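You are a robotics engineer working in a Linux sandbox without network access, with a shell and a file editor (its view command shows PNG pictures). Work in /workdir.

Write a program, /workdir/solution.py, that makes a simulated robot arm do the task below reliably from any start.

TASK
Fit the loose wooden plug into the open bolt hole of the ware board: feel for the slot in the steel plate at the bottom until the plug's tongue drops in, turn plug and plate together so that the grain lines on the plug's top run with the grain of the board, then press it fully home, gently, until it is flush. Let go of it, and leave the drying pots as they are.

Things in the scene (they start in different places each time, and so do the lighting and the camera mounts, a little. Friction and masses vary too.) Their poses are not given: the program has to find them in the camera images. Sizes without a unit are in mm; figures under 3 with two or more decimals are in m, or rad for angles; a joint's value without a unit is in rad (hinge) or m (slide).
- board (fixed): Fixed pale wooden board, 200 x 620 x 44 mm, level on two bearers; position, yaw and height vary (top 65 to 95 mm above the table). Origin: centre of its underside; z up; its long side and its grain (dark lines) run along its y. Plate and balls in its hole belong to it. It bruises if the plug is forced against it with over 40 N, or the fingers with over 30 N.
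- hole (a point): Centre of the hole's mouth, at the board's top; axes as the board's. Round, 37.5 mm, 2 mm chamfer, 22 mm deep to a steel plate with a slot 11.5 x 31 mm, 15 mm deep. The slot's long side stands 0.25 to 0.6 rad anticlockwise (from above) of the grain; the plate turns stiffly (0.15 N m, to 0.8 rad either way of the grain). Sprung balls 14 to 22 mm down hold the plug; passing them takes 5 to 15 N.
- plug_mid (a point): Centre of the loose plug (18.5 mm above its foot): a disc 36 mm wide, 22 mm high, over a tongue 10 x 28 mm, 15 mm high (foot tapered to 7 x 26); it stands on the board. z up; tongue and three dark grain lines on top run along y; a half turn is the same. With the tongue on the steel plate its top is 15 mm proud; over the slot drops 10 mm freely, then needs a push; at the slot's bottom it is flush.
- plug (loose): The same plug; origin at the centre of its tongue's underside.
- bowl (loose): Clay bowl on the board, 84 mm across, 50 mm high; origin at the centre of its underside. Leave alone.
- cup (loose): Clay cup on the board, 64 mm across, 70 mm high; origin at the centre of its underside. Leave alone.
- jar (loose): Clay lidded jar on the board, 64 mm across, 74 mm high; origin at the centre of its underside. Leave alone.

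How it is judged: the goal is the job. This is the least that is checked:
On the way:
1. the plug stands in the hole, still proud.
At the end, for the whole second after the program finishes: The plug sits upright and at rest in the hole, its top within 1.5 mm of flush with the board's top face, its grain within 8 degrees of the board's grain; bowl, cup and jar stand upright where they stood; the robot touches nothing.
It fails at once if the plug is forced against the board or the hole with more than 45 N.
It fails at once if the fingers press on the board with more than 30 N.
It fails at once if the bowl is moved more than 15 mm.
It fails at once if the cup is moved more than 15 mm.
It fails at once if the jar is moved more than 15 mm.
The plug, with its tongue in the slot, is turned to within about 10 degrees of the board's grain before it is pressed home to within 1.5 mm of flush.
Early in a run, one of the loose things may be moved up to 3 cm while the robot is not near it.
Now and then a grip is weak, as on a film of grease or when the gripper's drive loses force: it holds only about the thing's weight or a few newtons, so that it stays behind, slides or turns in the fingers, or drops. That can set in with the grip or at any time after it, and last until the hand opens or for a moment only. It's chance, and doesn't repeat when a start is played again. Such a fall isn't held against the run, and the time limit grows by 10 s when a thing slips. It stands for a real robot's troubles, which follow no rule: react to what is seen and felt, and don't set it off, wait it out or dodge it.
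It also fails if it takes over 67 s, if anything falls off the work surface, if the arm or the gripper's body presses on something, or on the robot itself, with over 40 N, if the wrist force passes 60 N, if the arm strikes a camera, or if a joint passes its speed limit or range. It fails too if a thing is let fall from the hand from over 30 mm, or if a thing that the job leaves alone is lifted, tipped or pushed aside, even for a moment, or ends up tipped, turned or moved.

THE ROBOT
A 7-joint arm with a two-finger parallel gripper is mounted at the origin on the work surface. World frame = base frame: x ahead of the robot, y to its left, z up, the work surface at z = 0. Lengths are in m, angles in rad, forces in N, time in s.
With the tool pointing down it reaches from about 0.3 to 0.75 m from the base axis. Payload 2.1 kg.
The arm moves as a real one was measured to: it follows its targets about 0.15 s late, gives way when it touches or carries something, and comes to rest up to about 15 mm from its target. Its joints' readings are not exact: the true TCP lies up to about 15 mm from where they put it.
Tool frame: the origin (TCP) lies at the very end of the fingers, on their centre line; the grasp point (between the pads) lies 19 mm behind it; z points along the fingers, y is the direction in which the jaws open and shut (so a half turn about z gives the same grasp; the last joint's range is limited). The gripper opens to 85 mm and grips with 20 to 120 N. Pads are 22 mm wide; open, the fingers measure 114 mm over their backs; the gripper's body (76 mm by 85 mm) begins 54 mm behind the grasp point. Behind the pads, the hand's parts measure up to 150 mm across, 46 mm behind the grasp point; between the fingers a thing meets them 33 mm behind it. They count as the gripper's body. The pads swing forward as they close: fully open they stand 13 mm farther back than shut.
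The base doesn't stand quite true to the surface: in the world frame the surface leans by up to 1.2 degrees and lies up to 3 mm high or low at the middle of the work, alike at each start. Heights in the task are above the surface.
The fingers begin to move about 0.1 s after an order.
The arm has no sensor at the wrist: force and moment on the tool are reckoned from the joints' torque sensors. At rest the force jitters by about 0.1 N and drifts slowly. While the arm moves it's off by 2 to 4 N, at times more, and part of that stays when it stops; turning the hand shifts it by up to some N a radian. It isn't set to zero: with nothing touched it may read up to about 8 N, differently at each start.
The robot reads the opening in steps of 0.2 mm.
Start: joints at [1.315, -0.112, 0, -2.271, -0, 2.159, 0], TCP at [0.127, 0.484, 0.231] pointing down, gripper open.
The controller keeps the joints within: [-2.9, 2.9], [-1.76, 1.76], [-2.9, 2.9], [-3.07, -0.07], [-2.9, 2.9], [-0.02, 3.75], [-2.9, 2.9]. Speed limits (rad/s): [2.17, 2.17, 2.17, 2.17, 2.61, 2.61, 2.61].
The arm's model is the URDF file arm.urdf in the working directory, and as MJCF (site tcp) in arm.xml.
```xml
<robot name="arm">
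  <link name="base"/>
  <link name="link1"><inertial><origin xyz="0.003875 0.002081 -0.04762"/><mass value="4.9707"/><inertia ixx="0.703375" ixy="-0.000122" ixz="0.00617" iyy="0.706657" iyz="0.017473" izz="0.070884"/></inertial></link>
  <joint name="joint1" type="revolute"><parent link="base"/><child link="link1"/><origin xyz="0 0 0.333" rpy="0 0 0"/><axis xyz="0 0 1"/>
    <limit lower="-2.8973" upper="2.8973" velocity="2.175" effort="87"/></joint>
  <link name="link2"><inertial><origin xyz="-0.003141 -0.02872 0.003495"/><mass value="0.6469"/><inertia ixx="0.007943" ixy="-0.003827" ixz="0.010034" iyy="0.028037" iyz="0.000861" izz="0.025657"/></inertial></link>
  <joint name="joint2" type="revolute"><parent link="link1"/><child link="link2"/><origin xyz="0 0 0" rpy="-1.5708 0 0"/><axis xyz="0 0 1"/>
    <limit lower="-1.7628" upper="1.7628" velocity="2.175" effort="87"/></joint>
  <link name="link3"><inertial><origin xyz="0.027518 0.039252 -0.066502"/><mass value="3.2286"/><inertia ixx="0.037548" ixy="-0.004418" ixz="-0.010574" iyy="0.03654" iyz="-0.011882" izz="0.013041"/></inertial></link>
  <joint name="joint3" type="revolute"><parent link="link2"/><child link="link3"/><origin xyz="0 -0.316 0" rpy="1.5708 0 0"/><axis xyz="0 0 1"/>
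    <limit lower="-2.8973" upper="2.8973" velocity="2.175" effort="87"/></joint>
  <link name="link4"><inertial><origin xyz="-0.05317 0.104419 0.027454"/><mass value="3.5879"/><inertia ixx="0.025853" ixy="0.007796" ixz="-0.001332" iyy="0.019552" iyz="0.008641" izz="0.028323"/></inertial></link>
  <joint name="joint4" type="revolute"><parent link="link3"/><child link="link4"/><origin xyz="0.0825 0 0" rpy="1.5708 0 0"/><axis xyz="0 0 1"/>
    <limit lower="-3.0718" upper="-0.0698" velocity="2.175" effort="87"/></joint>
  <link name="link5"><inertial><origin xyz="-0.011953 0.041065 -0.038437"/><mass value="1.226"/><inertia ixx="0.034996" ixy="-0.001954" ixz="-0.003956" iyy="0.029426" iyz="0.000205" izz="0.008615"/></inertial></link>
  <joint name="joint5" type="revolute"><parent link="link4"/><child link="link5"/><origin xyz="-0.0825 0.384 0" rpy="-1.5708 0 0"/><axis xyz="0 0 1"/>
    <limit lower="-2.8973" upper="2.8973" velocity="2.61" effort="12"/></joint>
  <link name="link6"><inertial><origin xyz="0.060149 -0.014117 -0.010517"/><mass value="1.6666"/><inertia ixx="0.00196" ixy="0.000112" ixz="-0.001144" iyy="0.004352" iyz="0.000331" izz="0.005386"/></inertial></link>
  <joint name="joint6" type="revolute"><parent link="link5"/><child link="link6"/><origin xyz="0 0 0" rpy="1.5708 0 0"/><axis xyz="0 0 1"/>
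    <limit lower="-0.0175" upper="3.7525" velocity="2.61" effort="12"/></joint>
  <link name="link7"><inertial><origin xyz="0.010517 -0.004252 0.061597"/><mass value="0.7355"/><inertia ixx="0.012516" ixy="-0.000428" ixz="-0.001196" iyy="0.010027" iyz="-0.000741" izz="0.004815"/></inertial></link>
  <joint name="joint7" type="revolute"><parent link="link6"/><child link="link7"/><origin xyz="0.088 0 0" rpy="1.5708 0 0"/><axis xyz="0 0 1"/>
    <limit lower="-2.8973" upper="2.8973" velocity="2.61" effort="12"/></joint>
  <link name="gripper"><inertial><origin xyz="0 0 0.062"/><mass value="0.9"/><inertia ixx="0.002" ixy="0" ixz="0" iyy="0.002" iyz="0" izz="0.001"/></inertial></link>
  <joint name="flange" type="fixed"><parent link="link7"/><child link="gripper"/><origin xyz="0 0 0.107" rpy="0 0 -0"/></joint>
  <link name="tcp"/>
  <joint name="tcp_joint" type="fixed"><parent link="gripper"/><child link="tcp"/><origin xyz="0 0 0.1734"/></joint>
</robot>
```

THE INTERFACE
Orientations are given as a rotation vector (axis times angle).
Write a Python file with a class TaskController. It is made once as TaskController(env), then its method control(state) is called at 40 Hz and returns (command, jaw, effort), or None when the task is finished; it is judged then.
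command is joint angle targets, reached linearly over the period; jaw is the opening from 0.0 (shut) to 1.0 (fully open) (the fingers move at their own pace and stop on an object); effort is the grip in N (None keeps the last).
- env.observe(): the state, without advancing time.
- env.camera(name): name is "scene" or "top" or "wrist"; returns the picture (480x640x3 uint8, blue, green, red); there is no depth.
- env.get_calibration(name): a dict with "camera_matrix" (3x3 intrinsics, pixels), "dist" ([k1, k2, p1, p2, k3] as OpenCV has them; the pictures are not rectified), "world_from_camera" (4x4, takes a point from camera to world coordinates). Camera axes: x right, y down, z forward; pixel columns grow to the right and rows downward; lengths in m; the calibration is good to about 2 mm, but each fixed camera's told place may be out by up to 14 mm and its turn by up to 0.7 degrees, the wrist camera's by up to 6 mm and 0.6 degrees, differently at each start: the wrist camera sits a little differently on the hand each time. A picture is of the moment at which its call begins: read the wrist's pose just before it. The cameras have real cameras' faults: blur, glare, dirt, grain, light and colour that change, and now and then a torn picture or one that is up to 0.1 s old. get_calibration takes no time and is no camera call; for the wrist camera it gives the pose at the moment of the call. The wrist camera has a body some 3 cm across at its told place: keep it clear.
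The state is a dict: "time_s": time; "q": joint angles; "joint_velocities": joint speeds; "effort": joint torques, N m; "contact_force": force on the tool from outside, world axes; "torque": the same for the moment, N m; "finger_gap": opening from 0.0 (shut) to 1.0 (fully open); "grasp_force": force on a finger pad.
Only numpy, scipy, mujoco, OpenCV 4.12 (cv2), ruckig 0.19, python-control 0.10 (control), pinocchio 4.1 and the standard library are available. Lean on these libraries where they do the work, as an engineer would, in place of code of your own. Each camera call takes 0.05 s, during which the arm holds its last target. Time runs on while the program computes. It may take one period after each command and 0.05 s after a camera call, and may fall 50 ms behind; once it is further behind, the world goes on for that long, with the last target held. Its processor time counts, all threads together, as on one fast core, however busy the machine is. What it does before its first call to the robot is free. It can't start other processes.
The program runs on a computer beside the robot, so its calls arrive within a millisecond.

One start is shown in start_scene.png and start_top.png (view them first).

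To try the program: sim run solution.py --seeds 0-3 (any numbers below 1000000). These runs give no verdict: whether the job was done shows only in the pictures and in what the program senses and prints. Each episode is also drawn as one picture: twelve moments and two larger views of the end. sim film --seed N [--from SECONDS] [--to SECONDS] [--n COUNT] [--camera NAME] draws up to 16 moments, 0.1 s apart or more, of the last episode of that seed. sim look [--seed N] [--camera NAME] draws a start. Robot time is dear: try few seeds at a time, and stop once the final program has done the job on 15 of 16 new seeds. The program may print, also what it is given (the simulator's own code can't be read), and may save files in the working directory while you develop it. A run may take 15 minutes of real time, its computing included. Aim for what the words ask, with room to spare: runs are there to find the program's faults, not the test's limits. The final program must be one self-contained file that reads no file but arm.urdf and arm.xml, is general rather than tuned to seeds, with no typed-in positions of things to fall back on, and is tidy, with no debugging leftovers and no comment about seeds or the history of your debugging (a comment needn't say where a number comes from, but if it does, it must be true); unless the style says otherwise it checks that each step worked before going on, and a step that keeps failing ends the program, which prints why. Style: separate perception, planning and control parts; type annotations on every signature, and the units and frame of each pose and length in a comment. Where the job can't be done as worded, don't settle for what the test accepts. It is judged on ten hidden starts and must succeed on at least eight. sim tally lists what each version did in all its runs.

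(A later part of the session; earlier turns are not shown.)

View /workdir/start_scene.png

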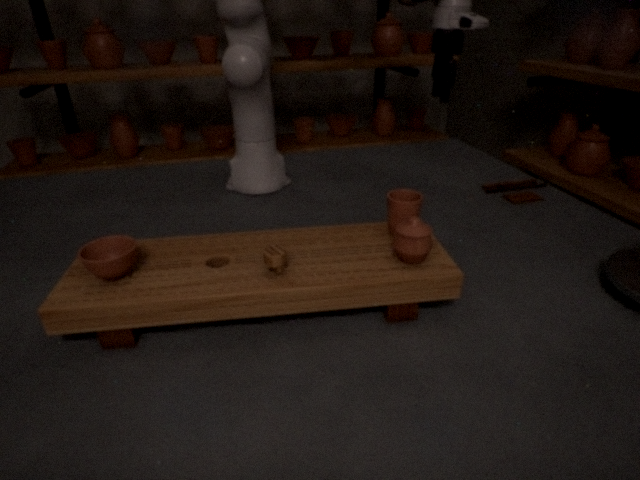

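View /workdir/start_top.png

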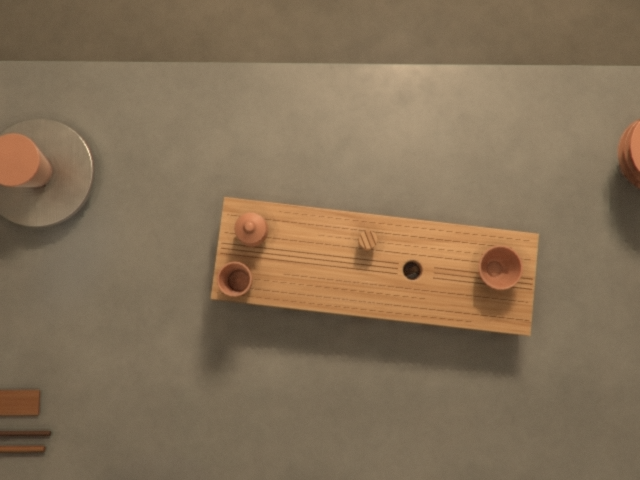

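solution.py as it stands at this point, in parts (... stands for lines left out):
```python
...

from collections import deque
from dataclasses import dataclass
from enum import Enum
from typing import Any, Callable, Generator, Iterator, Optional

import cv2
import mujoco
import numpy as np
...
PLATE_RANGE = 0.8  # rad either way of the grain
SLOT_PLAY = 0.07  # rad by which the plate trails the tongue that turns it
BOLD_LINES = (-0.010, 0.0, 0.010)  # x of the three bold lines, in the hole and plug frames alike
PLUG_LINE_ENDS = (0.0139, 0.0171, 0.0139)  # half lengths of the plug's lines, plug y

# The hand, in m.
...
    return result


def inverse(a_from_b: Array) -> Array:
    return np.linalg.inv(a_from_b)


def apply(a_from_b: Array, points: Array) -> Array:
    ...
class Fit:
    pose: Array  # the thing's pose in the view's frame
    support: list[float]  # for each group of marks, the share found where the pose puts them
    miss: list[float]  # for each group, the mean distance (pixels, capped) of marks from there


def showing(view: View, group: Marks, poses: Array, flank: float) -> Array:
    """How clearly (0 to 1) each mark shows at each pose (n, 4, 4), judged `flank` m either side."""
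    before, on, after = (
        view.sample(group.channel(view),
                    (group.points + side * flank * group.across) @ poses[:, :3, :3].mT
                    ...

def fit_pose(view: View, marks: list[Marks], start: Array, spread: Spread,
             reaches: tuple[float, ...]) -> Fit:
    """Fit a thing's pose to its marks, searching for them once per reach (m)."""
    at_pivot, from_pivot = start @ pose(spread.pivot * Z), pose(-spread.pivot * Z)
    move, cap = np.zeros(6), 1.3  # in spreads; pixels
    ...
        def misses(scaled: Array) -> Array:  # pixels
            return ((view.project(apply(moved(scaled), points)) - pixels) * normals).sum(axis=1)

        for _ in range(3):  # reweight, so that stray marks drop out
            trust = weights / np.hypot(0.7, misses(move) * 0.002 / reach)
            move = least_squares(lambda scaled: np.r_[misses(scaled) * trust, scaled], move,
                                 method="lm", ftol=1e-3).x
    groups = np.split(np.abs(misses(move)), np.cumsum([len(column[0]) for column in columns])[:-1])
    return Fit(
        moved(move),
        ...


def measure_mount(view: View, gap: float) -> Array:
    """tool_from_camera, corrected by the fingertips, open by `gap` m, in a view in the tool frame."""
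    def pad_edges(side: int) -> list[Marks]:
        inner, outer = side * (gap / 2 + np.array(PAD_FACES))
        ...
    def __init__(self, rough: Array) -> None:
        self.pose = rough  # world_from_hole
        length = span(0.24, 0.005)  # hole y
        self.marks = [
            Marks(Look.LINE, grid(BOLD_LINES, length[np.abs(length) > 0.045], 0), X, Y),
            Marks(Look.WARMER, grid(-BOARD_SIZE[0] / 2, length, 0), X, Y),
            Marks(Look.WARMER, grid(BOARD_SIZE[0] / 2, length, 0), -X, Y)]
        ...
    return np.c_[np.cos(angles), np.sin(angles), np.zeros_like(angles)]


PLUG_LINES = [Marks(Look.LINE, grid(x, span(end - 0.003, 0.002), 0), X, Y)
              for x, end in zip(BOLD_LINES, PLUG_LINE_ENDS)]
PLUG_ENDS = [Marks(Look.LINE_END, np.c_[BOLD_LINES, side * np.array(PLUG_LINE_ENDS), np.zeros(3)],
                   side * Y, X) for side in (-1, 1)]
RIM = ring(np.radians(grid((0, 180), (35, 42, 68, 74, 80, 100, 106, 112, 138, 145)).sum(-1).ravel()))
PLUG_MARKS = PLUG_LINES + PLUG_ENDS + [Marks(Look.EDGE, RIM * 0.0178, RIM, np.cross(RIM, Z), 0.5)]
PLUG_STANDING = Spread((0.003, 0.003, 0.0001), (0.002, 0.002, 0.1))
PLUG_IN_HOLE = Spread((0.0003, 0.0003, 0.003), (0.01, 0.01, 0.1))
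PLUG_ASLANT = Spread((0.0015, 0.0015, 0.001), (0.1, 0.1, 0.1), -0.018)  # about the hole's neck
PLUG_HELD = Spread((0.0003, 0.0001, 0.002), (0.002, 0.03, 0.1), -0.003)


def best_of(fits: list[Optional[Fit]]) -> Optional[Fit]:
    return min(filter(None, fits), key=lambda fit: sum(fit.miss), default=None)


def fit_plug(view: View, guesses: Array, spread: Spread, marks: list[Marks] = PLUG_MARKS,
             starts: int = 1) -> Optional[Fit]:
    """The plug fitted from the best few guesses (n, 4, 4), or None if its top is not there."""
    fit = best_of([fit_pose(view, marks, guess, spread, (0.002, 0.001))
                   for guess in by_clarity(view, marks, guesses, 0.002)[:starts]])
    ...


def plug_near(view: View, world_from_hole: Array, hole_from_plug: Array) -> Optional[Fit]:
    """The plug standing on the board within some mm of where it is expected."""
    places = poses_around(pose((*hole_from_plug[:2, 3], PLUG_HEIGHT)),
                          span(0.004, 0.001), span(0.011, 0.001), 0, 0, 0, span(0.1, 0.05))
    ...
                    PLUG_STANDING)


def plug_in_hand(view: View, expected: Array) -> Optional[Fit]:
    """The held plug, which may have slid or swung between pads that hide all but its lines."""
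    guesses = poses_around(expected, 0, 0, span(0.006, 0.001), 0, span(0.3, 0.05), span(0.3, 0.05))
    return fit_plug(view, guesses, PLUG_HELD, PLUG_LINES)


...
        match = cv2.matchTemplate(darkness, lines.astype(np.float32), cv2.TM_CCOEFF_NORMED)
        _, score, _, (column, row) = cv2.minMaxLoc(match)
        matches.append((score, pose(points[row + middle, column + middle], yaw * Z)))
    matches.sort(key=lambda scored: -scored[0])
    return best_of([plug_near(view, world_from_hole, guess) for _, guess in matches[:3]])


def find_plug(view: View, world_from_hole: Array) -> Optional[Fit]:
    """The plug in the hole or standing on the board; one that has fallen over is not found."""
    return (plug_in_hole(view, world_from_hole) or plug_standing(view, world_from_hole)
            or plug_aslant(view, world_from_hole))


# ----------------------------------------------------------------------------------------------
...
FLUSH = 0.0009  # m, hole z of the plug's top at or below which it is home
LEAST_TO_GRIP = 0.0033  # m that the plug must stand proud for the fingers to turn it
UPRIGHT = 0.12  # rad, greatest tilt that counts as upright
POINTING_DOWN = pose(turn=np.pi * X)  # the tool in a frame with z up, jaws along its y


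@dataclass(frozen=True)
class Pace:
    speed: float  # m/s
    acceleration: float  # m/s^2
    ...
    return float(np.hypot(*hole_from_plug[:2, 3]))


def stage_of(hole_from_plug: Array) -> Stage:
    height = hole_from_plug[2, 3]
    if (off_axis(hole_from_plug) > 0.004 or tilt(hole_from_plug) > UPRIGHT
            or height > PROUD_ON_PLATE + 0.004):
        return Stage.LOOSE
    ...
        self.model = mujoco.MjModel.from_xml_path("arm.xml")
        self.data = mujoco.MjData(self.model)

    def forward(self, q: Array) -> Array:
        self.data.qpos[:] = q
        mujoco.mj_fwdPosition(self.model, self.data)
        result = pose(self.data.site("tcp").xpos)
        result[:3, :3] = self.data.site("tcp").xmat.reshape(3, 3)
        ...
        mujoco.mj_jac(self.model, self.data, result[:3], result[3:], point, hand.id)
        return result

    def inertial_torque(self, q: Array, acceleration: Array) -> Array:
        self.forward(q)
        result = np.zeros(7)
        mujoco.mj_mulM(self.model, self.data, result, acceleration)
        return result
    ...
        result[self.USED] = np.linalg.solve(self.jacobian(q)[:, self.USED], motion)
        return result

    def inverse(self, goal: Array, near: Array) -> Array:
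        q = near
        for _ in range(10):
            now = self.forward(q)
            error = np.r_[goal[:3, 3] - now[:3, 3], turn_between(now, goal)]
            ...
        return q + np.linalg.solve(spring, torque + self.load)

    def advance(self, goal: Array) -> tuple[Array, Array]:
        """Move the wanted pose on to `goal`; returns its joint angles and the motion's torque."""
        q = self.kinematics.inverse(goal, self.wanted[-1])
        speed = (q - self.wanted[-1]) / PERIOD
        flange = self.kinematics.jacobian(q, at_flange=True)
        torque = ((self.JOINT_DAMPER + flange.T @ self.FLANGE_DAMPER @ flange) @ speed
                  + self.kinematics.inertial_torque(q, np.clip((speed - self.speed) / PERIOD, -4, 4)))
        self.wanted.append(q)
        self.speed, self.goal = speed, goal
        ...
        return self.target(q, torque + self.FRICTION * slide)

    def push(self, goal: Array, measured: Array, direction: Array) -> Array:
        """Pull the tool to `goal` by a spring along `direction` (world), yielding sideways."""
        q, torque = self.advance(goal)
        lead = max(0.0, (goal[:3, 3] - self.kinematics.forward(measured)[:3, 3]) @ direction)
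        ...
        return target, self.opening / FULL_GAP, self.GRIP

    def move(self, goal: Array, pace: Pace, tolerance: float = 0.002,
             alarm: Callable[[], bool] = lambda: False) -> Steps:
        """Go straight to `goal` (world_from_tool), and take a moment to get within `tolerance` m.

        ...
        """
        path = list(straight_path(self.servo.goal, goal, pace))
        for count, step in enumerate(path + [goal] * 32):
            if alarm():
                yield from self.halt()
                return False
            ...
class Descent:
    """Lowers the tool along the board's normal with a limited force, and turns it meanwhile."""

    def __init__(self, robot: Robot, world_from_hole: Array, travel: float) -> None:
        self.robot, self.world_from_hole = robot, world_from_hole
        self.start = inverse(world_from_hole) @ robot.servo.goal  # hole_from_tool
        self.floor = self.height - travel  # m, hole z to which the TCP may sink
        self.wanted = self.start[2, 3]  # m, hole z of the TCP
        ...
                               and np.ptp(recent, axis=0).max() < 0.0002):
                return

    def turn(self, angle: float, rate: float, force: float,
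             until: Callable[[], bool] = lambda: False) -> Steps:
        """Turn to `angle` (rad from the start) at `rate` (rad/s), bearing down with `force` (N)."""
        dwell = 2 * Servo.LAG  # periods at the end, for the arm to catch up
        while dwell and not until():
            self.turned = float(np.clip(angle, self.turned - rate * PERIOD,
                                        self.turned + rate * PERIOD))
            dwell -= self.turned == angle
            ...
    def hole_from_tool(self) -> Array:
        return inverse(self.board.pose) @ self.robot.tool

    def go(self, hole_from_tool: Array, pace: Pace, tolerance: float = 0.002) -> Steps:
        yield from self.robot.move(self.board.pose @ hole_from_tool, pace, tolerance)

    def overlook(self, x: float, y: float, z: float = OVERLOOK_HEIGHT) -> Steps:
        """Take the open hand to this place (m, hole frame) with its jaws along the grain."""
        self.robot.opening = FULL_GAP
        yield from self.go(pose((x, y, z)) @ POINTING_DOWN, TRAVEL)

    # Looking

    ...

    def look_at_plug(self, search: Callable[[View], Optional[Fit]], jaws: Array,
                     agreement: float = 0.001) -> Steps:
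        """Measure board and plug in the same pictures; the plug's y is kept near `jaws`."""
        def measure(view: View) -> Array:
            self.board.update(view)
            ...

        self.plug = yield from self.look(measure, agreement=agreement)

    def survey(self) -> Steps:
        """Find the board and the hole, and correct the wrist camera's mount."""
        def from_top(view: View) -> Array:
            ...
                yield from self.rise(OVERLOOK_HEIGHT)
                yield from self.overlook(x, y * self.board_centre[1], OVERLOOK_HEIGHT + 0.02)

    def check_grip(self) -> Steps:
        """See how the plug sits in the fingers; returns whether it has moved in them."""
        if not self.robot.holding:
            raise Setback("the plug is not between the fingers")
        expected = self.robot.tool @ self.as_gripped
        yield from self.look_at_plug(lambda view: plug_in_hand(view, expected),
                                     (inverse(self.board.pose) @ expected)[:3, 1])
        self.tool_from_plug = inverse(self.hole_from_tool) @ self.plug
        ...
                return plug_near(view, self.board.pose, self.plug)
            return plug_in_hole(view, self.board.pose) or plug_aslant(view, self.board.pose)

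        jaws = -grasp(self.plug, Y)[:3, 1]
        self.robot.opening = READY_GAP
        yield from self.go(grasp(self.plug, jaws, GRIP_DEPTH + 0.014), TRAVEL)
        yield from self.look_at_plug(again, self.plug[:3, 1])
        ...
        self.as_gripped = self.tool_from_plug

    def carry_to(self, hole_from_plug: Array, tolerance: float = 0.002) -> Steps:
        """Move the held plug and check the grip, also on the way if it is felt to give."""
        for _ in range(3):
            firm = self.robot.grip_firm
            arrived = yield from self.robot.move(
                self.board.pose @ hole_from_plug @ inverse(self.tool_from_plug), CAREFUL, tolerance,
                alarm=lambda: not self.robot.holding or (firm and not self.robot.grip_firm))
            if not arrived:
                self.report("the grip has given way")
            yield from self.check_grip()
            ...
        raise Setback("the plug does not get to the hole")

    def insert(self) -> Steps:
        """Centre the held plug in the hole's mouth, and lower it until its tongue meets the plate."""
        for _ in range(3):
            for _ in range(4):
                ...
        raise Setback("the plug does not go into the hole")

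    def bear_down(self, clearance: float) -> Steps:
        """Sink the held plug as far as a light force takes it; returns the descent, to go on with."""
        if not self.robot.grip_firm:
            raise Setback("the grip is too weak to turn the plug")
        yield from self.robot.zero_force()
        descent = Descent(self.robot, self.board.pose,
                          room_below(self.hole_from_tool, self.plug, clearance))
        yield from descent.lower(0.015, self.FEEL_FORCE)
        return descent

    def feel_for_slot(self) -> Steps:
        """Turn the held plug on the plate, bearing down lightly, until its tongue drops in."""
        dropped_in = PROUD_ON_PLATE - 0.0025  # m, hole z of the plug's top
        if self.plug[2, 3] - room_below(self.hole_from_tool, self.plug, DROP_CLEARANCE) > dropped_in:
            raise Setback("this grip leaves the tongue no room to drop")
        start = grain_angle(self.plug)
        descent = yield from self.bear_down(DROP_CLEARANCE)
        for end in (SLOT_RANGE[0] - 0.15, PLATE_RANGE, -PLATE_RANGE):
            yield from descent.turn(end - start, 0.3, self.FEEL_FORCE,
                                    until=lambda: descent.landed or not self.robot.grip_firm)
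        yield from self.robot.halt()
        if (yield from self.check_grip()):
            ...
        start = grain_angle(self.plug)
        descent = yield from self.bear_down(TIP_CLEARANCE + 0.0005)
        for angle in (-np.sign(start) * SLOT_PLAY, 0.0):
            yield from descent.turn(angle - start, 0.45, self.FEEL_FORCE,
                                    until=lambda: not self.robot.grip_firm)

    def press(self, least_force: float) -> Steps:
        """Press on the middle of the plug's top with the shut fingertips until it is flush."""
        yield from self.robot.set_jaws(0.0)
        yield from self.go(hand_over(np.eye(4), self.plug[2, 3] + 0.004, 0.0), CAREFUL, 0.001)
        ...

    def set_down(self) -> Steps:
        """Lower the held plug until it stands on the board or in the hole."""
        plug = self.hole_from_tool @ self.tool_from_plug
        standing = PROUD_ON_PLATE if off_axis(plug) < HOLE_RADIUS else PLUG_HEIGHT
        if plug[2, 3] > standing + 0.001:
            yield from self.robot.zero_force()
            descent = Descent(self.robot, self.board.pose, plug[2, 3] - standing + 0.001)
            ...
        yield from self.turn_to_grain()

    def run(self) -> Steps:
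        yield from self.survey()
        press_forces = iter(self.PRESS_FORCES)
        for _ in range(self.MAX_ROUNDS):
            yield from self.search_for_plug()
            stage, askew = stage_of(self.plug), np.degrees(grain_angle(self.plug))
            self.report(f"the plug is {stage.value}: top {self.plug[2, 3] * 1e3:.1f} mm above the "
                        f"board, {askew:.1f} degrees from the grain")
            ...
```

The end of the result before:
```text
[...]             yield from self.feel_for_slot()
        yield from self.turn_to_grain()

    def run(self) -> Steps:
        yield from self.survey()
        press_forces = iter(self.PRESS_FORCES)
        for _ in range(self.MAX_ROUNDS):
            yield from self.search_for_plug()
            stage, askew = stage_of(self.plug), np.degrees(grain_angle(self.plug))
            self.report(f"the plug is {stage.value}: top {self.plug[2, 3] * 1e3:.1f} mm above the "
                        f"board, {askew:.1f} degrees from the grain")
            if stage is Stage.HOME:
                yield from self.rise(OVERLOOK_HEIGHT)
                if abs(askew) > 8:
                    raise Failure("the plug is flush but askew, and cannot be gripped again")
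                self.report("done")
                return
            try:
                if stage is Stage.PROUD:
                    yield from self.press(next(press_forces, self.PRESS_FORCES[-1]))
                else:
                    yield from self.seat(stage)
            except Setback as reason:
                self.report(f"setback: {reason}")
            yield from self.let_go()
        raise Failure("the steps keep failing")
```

```bash
cd /workdir && sim tally; ls; ls pics | head -50; cat dev/rec.py; python -m pyflakes solution.py 2>&1 | head; awk 'length>100{print FILENAME": "FNR}' solution.py
```

View /workdir/start_top.png

```text
version 1, dev/p0.py: 1 runs, on seeds 0; peak wrist force 0 N, highest fall 0 mm, largest shift of a thing to be left alone 0 mm
version 2, dev/p1.py: 2 runs, on seeds 0-1; peak wrist force 2 N, highest fall 0 mm, largest shift of a thing to be left alone 0 mm
version 3, dev/touch.py: 3 runs, on seeds 0; peak wrist force 8 N, highest fall 2 mm, largest shift of a thing to be left alone 0 mm
version 4, dev/rec.py: 2 runs, on seeds 0-1; peak wrist force 10 N, highest fall 8 mm, largest shift of a thing to be left alone 0 mm
version 5, dev/rec.py: 12 runs, on seeds 0-5,9-14; peak wrist force 23 N, highest fall 1 mm, largest shift of a thing to be left alone 0 mm
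version 6, dev/topple.py: 2 runs, on seeds 3-4; peak wrist force 3 N, highest fall 1 mm, largest shift of a thing to be left alone 0 mm
version 7, dev/drop.py: 3 runs, on seeds 6-8; peak wrist force 20 N, highest fall 12 mm, largest shift of a thing to be left alone 0 mm
The program as it stands hasn't run.
arm.urdf
arm.xml
data
dev
m.png
m0.png
m1.png
pics
solution.py
start_scene.png
start_top.png
film_10_0.png
film_10_1.png
film_14_2.png
film_14_3.png
film_14_4.png
film_14_5.png
film_16_3.png
film_16_4.png
film_19_6.png
film_19_7.png
film_19_8.png
film_25_10.png
film_25_11.png
film_25_12.png
film_25_13.png
film_25_14.png
film_25_9.png
film_3_0.png
film_3_1.png
film_4_0.png
film_5_0.png
film_6_0.png
film_8_0.png
film_8_1.png
look_1.png
look_10.png
look_2.png
look_3.png
look_4.png
look_5.png
look_6.png
look_7.png
look_8.png
look_9.png
part_0_0.png
part_1_1.png
part_2_0.png
part_3_3.png
"""Development wrapper: runs solution.py and records pictures and states."""
import sys, pickle, time, os, traceback
import numpy as np
np.set_printoptions(precision=2,suppress=True,linewidth=170)
sys.path.insert(0,'/workdir')
import solution as S
class Env:
    def __init__(s,env): s.env=env; s.pics=[]; s.owner=None
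    def observe(s): return s.env.observe()
    def get_calibration(s,n): return s.env.get_calibration(n)
    def camera(s,n):
        st=s.env.observe(); c=s.env.get_calibration(n); im=s.env.camera(n); o=s.owner
        s.pics.append(dict(name=n,st=st,cal=c,im=im,X=o.tool_from_camera.copy(),board=o.board.pose.copy(),plug=o.plug.copy())); return im
class Rec(S.TaskController):
    def __init__(s,env):
        e=Env(env); e.owner=s; s.log=[]; super().__init__(e)
    def control(s,st):
        try: c=super().control(st)
        except Exception: traceback.print_exc(file=sys.stdout); c=None
        if c is not None: s.log.append(dict(st,u=c[0],jaw=c[1],goal=s.robot.servo.goal,wanted=s.robot.servo.wanted[0],load=s.robot.servo.load.copy(),board=s.board.pose,zero=s.robot.force_zero))
        if c is None or st['time_s']>65.5 and not hasattr(s,'saved'):
            s.saved=1; n=f'data/r{int(time.time()*100)%10000000:07d}.pkl'; print(n); pickle.dump((s.log,[dict(p,im=S.cv2.imencode('.jpg',p['im'],[1,99,7,0x111111])[1].ravel()) for p in s.env.pics],None),open(n,'wb'))
        return c
TaskController=Rec
solution.py: 344
solution.py: 454
solution.py: 748
solution.py: 1061
solution.py: 1125
solution.py: 1143
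solution.py: 1155
```

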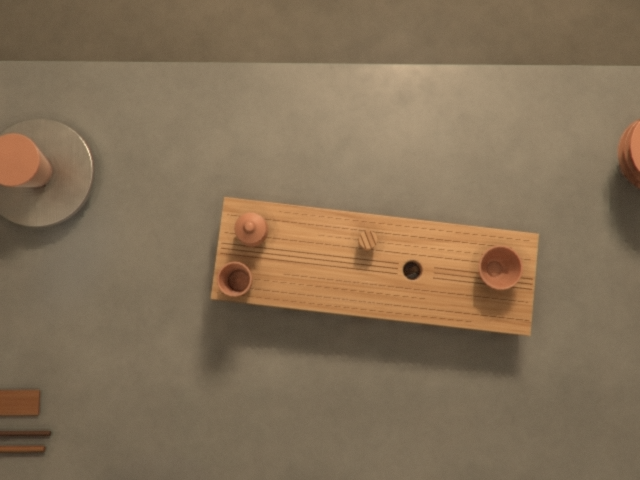

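```bash
cd /workdir && python - <<'E'
import glob,pickle,cv2,numpy as np,os
ims=[];seen=[]
for f in sorted(glob.glob('data/r*.pkl'),key=os.path.getmtime):
    try: log,pics,_=pickle.load(open(f,'rb'))
    except Exception as e: continue
    t=[p for p in pics if p['name']=='top']
    if not t: continue
    key=t[0]['cal']['world_from_camera'].round(5).tobytes()
    if key in seen: continue
    seen.append(key)
    im=t[0]['im']; im=cv2.imdecode(im,1) if im.ndim==1 else im
    ims.append(im[130:400,110:560])
while len(ims)%4: ims.append(ims[0]*0)
cv2.imwrite('m.png',np.vstack([np.hstack(ims[i:i+4]) for i in range(0,len(ims),4)])); print(len(seen))
E
```

View /workdir/m.png

```text
15
```

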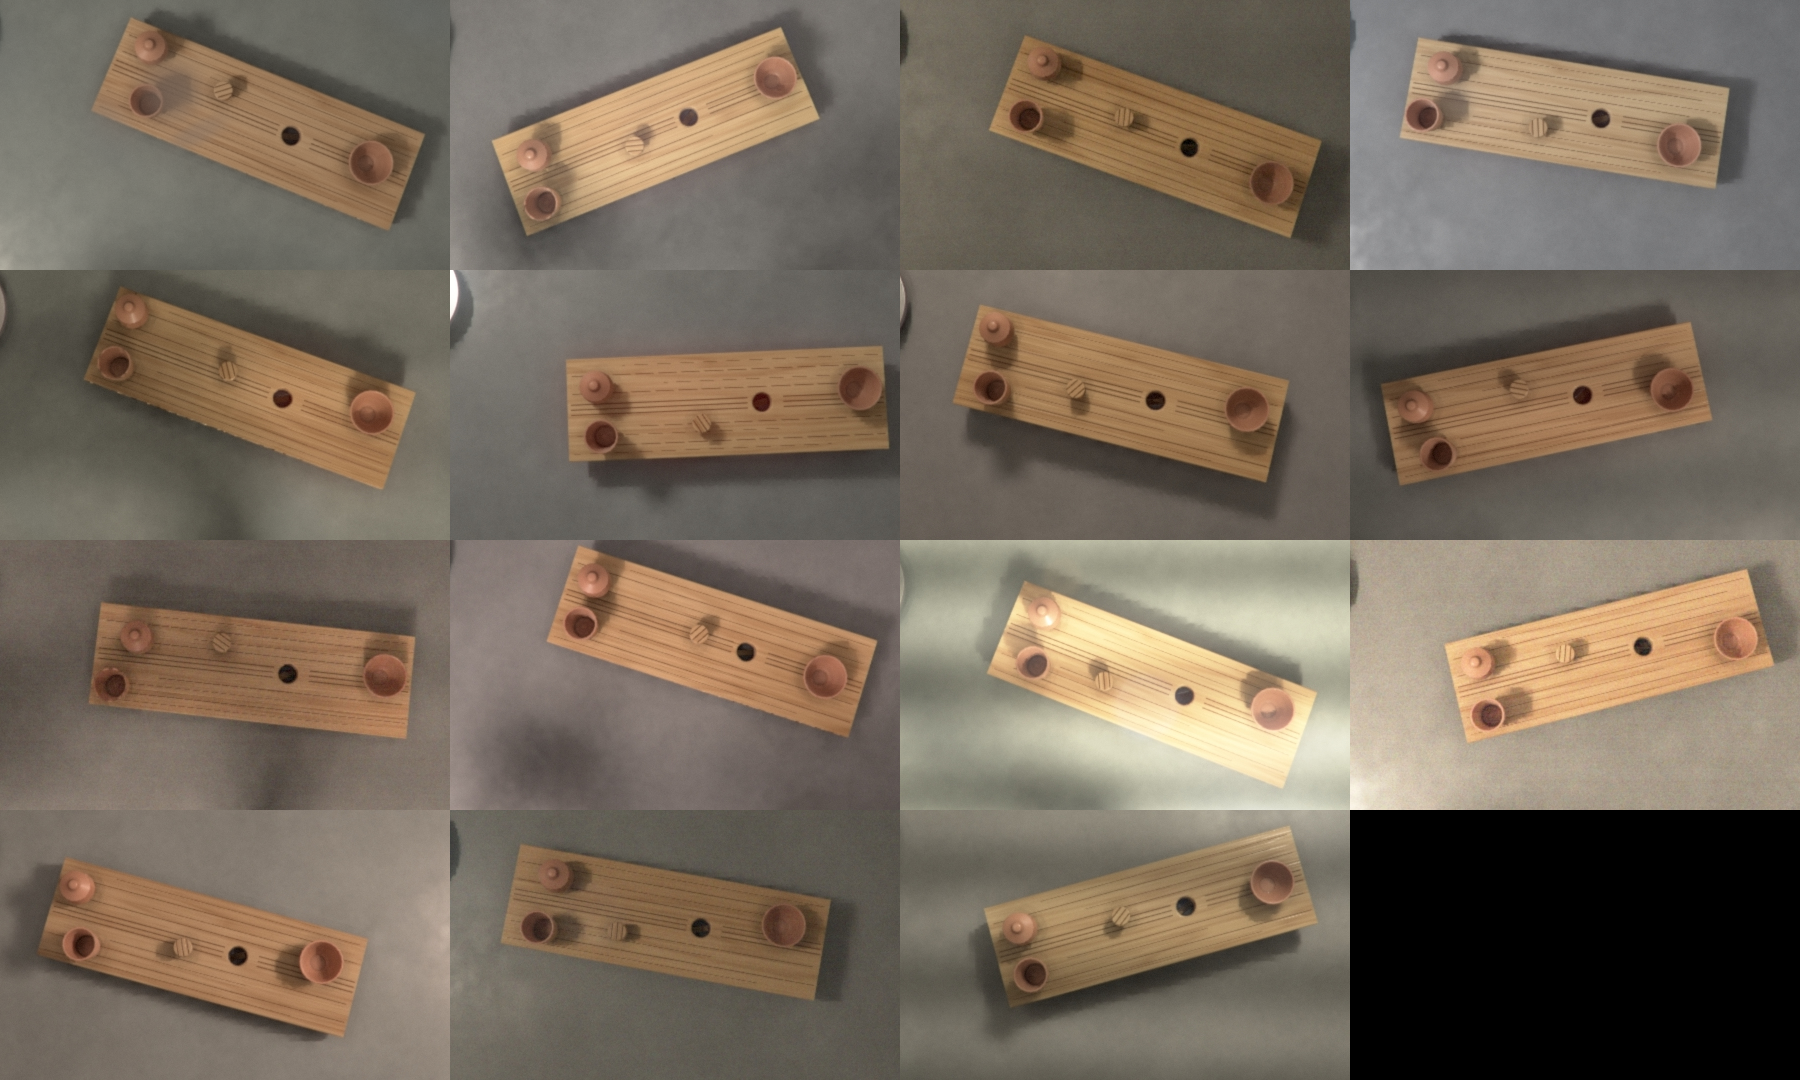

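```bash
cd /workdir && cp solution.py dev/before_tidy.py && python - <<'E'
s=open('solution.py').read()
def rep(a,b,n=1):
    global s
    assert s.count(a)==n,(s.count(a),a)
    s=s.replace(a,b)
rep("(0.0139, 0.0171, 0.0139)","(0.0140, 0.0173, 0.0140)")
import re
s,n=re.subn(r'        self\.report\(f"   held .*\n','',s); assert n==1
rep('from enum import Enum\n','from enum import Enum\nfrom functools import partial\nfrom operator import attrgetter, itemgetter\n')
rep('''def inverse(a_from_b: Array) -> Array:
    return''','''def inverse(a_from_b: Array) -> Array:
    """b_from_a."""
    return''')
rep('''    miss: list[float]  # for each group, the mean distance (pixels, capped) of marks from there
''','''    miss: list[float]  # for each group, the mean distance (pixels, capped) of marks from there

    @property
    def total_miss(self) -> float:
        return sum(self.miss)
''')
rep('''    """Fit a thing's pose to its marks, searching for them once per reach (m)."""''',
    '''    """Fit a thing's pose (view's frame) to its marks, searching for them once per reach (m)."""''')
rep('''        for _ in range(3):  # reweight, so that stray marks drop out
            trust = weights / np.hypot(0.7, misses(move) * 0.002 / reach)
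            move = least_squares(lambda scaled: np.r_[misses(scaled) * trust, scaled], move,
                                 method="lm", ftol=1e-3).x
''','''        def residuals(scaled: Array, trust: Array) -> Array:
            return np.r_[misses(scaled) * trust, scaled]

        for _ in range(3):  # reweight, so that stray marks drop out
            trust = weights / np.hypot(0.7, misses(move) * 0.002 / reach)
            move = least_squares(residuals, move, method="lm", ftol=1e-3, args=(trust,)).x
''')
rep('''    """tool_from_camera, corrected by the fingertips, open by `gap` m, in a view in the tool frame."""''',
    '''    """tool_from_camera, corrected by the fingertips (open by `gap` m) in a tool-frame view."""''')
rep('''        self.marks = [
            Marks(Look.LINE, grid(BOLD_LINES, length''','''        self.marks = [  # the bold lines and the board's long edges, hole frame
            Marks(Look.LINE, grid(BOLD_LINES, length''')
rep('''PLUG_LINES = [Marks(''','''# The marks on the plug's top (m, plug frame), and how far it may be from a guess in each state.
PLUG_LINES = [Marks(''')
rep('''RIM = ring(np.radians(grid((0, 180), (35, 42, 68, 74, 80, 100, 106, 112, 138, 145)).sum(-1).ravel()))
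PLUG_MARKS = PLUG_LINES + PLUG_ENDS + [Marks(Look.EDGE, RIM * 0.0178, RIM, np.cross(RIM, Z), 0.5)]
''','''RIM_DEGREES = np.array([35, 42, 68, 74, 80, 100, 106, 112, 138, 145])  # clear of the lines' ends
RIM = ring(np.radians(np.r_[RIM_DEGREES, RIM_DEGREES + 180]))
PLUG_MARKS = PLUG_LINES + PLUG_ENDS + [Marks(Look.EDGE, RIM * 0.0178, RIM, np.cross(RIM, Z), 0.5)]
''')
rep('''PLUG_HELD = Spread((0.0003, 0.0001, 0.002), (0.002, 0.03, 0.1), -0.003)
''','''PLUG_HELD = Spread((0.0003, 0.0001, 0.002), (0.002, 0.03, 0.1), -0.003)  # about the pads
''')
rep('''    return min(filter(None, fits), key=lambda fit: sum(fit.miss), default=None)''',
    '''    return min(filter(None, fits), key=attrgetter("total_miss"), default=None)''')
rep('''    """The plug fitted from the best few guesses (n, 4, 4), or None if its top is not there."""''',
    '''    """world_from_plug fitted from the best few guesses (n, 4, 4); None if its top is not there."""''')
rep('''def plug_in_hand(view: View, expected: Array) -> Optional[Fit]:
    """The held plug, which may have slid or swung between pads that hide all but its lines."""
    guesses = poses_around(expected, 0, 0, span(0.006, 0.001), 0, span(0.3, 0.05), span(0.3, 0.05))
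''','''def plug_in_hand(view: View, world_from_plug: Array) -> Optional[Fit]:
    """The held plug, which may have slid or swung between pads that hide all but its lines."""
    guesses = poses_around(world_from_plug, 0, 0, span(0.006, 0.001),
                           0, span(0.3, 0.05), span(0.3, 0.05))
''')
rep('''    matches.sort(key=lambda scored: -scored[0])''','''    matches.sort(key=itemgetter(0), reverse=True)''')
rep('''    """The plug standing on the board within some mm of where it is expected."""''','''    """The plug standing on the board within some mm of `hole_from_plug`."""''')
rep('''    """The plug in the hole or standing on the board; one that has fallen over is not found."""
    return (plug_in_hole(view, world_from_hole) or plug_standing(view, world_from_hole)
            or plug_aslant(view, world_from_hole))
''','''    """The plug in the hole or standing on the board; one that has fallen over is not found."""
    return (plug_in_hole(view, world_from_hole) or plug_standing(view, world_from_hole)
            or plug_aslant(view, world_from_hole))
''')
rep('''POINTING_DOWN = pose(turn=np.pi * X)  # the tool in a frame with z up, jaws along its y
''','''POINTING_DOWN = pose(turn=np.pi * X)  # the tool in a frame with z up, jaws along its y
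# Further places from which to look for the plug: hole x (m), and hole y as a multiple of the way
# from the hole to the board's middle.
LOOKOUTS = ((0.02, 0.5), (-0.02, 1.5), (0.06, 2.0))
''')
rep('''def stage_of(hole_from_plug: Array) -> Stage:
    height = hole_from_plug[2, 3]
''','''def stage_of(hole_from_plug: Array) -> Stage:
    height = hole_from_plug[2, 3]  # m, hole z
''')
rep('''    def forward(self, q: Array) -> Array:
''','''    def forward(self, q: Array) -> Array:
        """world_from_tool at these joint angles (rad)."""
''')
rep('''    def inverse(self, goal: Array, near: Array) -> Array:
''','''    def inverse(self, goal: Array, near: Array) -> Array:
        """The joint angles (rad) close to `near` that put the tool at `goal` (world_from_tool)."""
''')
rep('''    def inertial_torque(self, q: Array, acceleration: Array) -> Array:
''','''    def inertial_torque(self, q: Array, acceleration: Array) -> Array:
        """The joint torques (N m) for these joint accelerations (rad/s^2)."""
''')
rep('''        """Move the wanted pose on to `goal`; returns its joint angles and the motion's torque."""
        q = self.kinematics.inverse(goal, self.wanted[-1])
        speed = (q - self.wanted[-1]) / PERIOD
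''','''        """Move on to `goal` (world_from_tool); returns its joint angles and the motion's torque."""
        q = self.kinematics.inverse(goal, self.wanted[-1])
        speed = (q - self.wanted[-1]) / PERIOD
        acceleration = np.clip((speed - self.speed) / PERIOD, -4, 4)
''')
rep('''self.kinematics.inertial_torque(q, np.clip((speed - self.speed) / PERIOD, -4, 4)))''','''self.kinematics.inertial_torque(q, acceleration))''')
rep('''        """Pull the tool to `goal` by a spring along `direction` (world), yielding sideways."""''',
    '''        """Spring the tool to `goal` (world_from_tool) along `direction`, yielding sideways."""''')
rep('''             alarm: Callable[[], bool] = lambda: False) -> Steps:''','''             alarm: Optional[Callable[[], bool]] = None) -> Steps:''')
rep('''            if alarm():''','''            if alarm and alarm():''')
rep('''    def turn(self, angle: float, rate: float, force: float,
             until: Callable[[], bool] = lambda: False) -> Steps:
        """Turn to `angle` (rad from the start) at `rate` (rad/s), bearing down with `force` (N)."""
        dwell = 2 * Servo.LAG  # periods at the end, for the arm to catch up
        while dwell and not until():
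''','''    def turn(self, angle: float, rate: float, force: float, until_landed: bool = False) -> Steps:
        """Turn to `angle` (rad from the start) at `rate` (rad/s), bearing down with `force` (N).

        Stops early if the grip gives way.
        """
        dwell = 2 * Servo.LAG  # periods at the end, for the arm to catch up
        while dwell and self.robot.grip_firm and not (until_landed and self.landed):
''')
rep('''self.FEEL_FORCE,
                                    until=lambda: descent.landed or not self.robot.grip_firm)''','''self.FEEL_FORCE, until_landed=True)''')
rep('''self.FEEL_FORCE,
                                    until=lambda: not self.robot.grip_firm)''','''self.FEEL_FORCE)''')
rep('''    def __init__(self, robot: Robot, world_from_hole: Array, travel: float) -> None:
''','''    def __init__(self, robot: Robot, world_from_hole: Array, travel: float) -> None:
        """The TCP may sink by `travel` m at most."""
''')
rep('''    def go(self, hole_from_tool: Array, pace: Pace, tolerance: float = 0.002) -> Steps:
''','''    def persist(self, step: Callable[[int], Steps], tries: int, failure: str) -> Steps:
        """Try a step, which is told how many tries came before, until it works."""
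        for attempt in range(tries):
            try:
                return (yield from step(attempt))
            except Setback as reason:
                self.report(f"setback: {reason}")
        raise Failure(failure)

    def go(self, hole_from_tool: Array, pace: Pace, tolerance: float = 0.002) -> Steps:
        """Go straight to this pose, to within `tolerance` m."""
''')
rep('''    def overlook(self, x: float, y: float, z: float = OVERLOOK_HEIGHT) -> Steps:
        """Take the open hand to this place (m, hole frame) with its jaws along the grain."""
        self.robot.opening = FULL_GAP
        yield from self.go(pose((x, y, z)) @ POINTING_DOWN, TRAVEL)
''','''    def overlook(self, x: float, share: float, z: float = OVERLOOK_HEIGHT) -> Steps:
        """Take the open hand, its jaws along the grain, to a place over the board.

        `x` and `z` are in m in the hole frame; y is `share` of the way to the board's middle.
        """
        self.robot.opening = FULL_GAP
        yield from self.go(pose((x, share * self.board_centre[1], z)) @ POINTING_DOWN, TRAVEL)
''')
rep('''        """Measure board and plug in the same pictures; the plug's y is kept near `jaws`."""''',
    '''        """Measure board and plug in the same pictures, keeping its y near `jaws` (hole frame)."""''')
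a=s.index('    def survey(self) -> Steps:'); b=s.index('    def check_grip(self)')
s=s[:a]+'''    def survey_roughly(self, attempt: int) -> Steps:
        """Find the board and the hole with the top camera."""
        def measure(view: View) -> Array:
            self.board.pose, self.board_centre = survey_from_top(view)
            return self.board.pose

        yield from self.robot.rest(0.5 * attempt)
        yield from self.look(measure, "top", agreement=0.01)

    def survey_closely(self, attempt: int) -> Steps:
        """Measure the board, and correct the wrist camera's mount; each try looks from elsewhere."""
        def acquire(view: View) -> Array:
            self.board.acquire(view)
            return self.board.pose

        def mount(view: View) -> Array:
            # Of pictures taken at different places, only the fingers are dark in all.
            view.light = np.max([view.light] + [other.light for other in others], axis=0)
            view.camera = self.tool_from_camera
            return measure_mount(view, self.robot.gap)

        def learn(view: View) -> Array:
            self.board.acquire(view)
            self.board.learn_grain(view)
            return self.board.pose

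        near, far = ((0.5, 0.0), (0.0, 0.5), (0.25, 0.75))[attempt]
        yield from self.overlook(-0.01, near, 0.16)
        yield from self.look(acquire, agreement=0.002)
        others = [self.picture("wrist")]
        yield from self.overlook(-0.021, far)
        others.append(self.picture("wrist"))
        yield from self.overlook(-0.015, near)
        self.tool_from_camera = yield from self.look(mount, agreement=0.0005)
        yield from self.look(learn)
        yield from self.overlook(0.03, 1.2)

    def search_for_plug(self, attempt: int) -> Steps:
        """Find the plug from where the hand is, or on later tries from the lookouts."""
        def anywhere(view: View) -> Optional[Fit]:
            return find_plug(view, self.board.pose)

        if attempt:
            yield from self.rise(OVERLOOK_HEIGHT)
            yield from self.overlook(*LOOKOUTS[attempt - 1], OVERLOOK_HEIGHT + 0.02)
        yield from self.look_at_plug(anywhere, Y, agreement=0.003)

'''.replace('near, far','main, other_place').replace(', near, 0.16',', main, 0.16').replace('-0.021, far','-0.021, other_place').replace('-0.015, near','-0.015, main')+s[b:]
rep('''        """Measure the board, and correct the wrist camera's mount; each try looks from elsewhere."""''',
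    '''        """Measure the board and correct the wrist camera's mount, from new places each try."""''')
rep('''        main, other_place = ((0.5, 0.0), (0.0, 0.5), (0.25, 0.75))[attempt]''','''        main, second = SURVEY_PLACES[attempt]''')
rep('-0.021, other_place','-0.021, second')
rep('''# Further places from which to look for the plug: hole x (m), and hole y as a multiple of the way
# from the hole to the board's middle.
LOOKOUTS = ((0.02, 0.5), (-0.02, 1.5), (0.06, 2.0))
''','''
# Places to look from. Their hole y is a share of the way from the hole to the board's middle.
SURVEY_PLACES = ((0.5, 0.0), (0.0, 0.5), (0.25, 0.75))  # for each try, the y of its two views
LOOKOUTS = ((0.02, 0.5), (-0.02, 1.5), (0.06, 2.0))  # hole x (m) and y, when the plug is not seen
''')
rep('''        expected = self.robot.tool @ self.as_gripped
        yield from self.look_at_plug(lambda view: plug_in_hand(view, expected),''','''        expected = self.robot.tool @ self.as_gripped  # world_from_plug
        yield from self.look_at_plug(partial(plug_in_hand, world_from_plug=expected),''')
rep('''        jaws = -grasp(self.plug, Y)[:3, 1]
''','''        jaws = -grasp(self.plug, Y)[:3, 1]  # a direction, hole frame
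''')
rep('''        """Move the held plug and check the grip, also on the way if it is felt to give."""
        for _ in range(3):
            firm = self.robot.grip_firm
            arrived = yield from self.robot.move(
                self.board.pose @ hole_from_plug @ inverse(self.tool_from_plug), CAREFUL, tolerance,
                alarm=lambda: not self.robot.holding or (firm and not self.robot.grip_firm))
''','''        """Move the held plug to within `tolerance` m; check the grip there, or where it gives."""
        def giving_way() -> bool:
            return not self.robot.holding or (was_firm and not self.robot.grip_firm)

        for _ in range(3):
            was_firm = self.robot.grip_firm
            arrived = yield from self.robot.move(
                self.board.pose @ hole_from_plug @ inverse(self.tool_from_plug), CAREFUL, tolerance,
                giving_way)
''')
rep('''        """Centre the held plug in the hole's mouth, and lower it until its tongue meets the plate."""''',
    '''        """Centre the held plug in the hole's mouth, and lower it onto the plate."""''')
rep('''        """Sink the held plug as far as a light force takes it; returns the descent, to go on with."""''',
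    '''        """Sink the held plug lightly, fingertips `clearance` m up at least; returns the descent."""'''.replace('fingertips `clearance` m up at least','the tips `clearance` m up at least'))
rep('''        if self.plug[2, 3] - room_below(self.hole_from_tool, self.plug, DROP_CLEARANCE) > dropped_in:
''','''        room = room_below(self.hole_from_tool, self.plug, DROP_CLEARANCE)  # m
        if self.plug[2, 3] - room > dropped_in:
''')
rep('''        """Press on the middle of the plug's top with the shut fingertips until it is flush."""''',
    '''        """Press on the plug's middle with the shut fingertips until it is flush.

        The force rises in steps, and to `least_force` (N) even if the plug feels home before.
        """''')
rep('''        plug = self.hole_from_tool @ self.tool_from_plug
        standing = PROUD_ON_PLATE if off_axis(plug) < HOLE_RADIUS else PLUG_HEIGHT
''','''        plug = self.hole_from_tool @ self.tool_from_plug  # hole_from_plug
        standing = PROUD_ON_PLATE if off_axis(plug) < HOLE_RADIUS else PLUG_HEIGHT  # m, hole z
''')
rep('''        yield from self.survey()
''','''        """The whole job."""
        yield from self.persist(self.survey_roughly, 3, "the board is not to be found")
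        yield from self.persist(self.survey_closely, len(SURVEY_PLACES),
                                "the board and the fingertips cannot be measured")
''')
rep('''            yield from self.search_for_plug()
''','''            yield from self.persist(self.search_for_plug, 1 + len(LOOKOUTS),
                                    "the plug is not to be found; it may have fallen over")
''')
open('solution.py','w').write(s)
E
awk 'length>100{print FILENAME": "FNR": "$0}' solution.py; grep -n lambda solution.py; python - <<'E'
import ast,re
src=open('/workdir/solution.py').read(); t=ast.parse(src)
for n in ast.walk(t):
    if isinstance(n,ast.FunctionDef):
        if n.returns is None or any(a.annotation is None and a.arg!='self' for a in n.args.args+([n.args.vararg] if n.args.vararg else [])): print('unannotated',n.name)
names=set()
for n in ast.walk(t):
    if isinstance(n,(ast.FunctionDef,ast.ClassDef)): names.add(n.name)
    if isinstance(n,ast.Name) and isinstance(n.ctx,ast.Store): names.add(n.id)
    if isinstance(n,ast.Attribute) and isinstance(n.ctx,ast.Store): names.add(n.attr)
    if isinstance(n,ast.alias): names.add(n.asname or n.name)
print([n for n in names if len(re.findall(r'\b'+n+r'\b',src))<2])
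E
```

```text
['TaskController', 'max_acceleration', 'max_jerk', 'target_position', 'max_velocity', '__post_init__', 'current_position', 'annotations', 'control']
```

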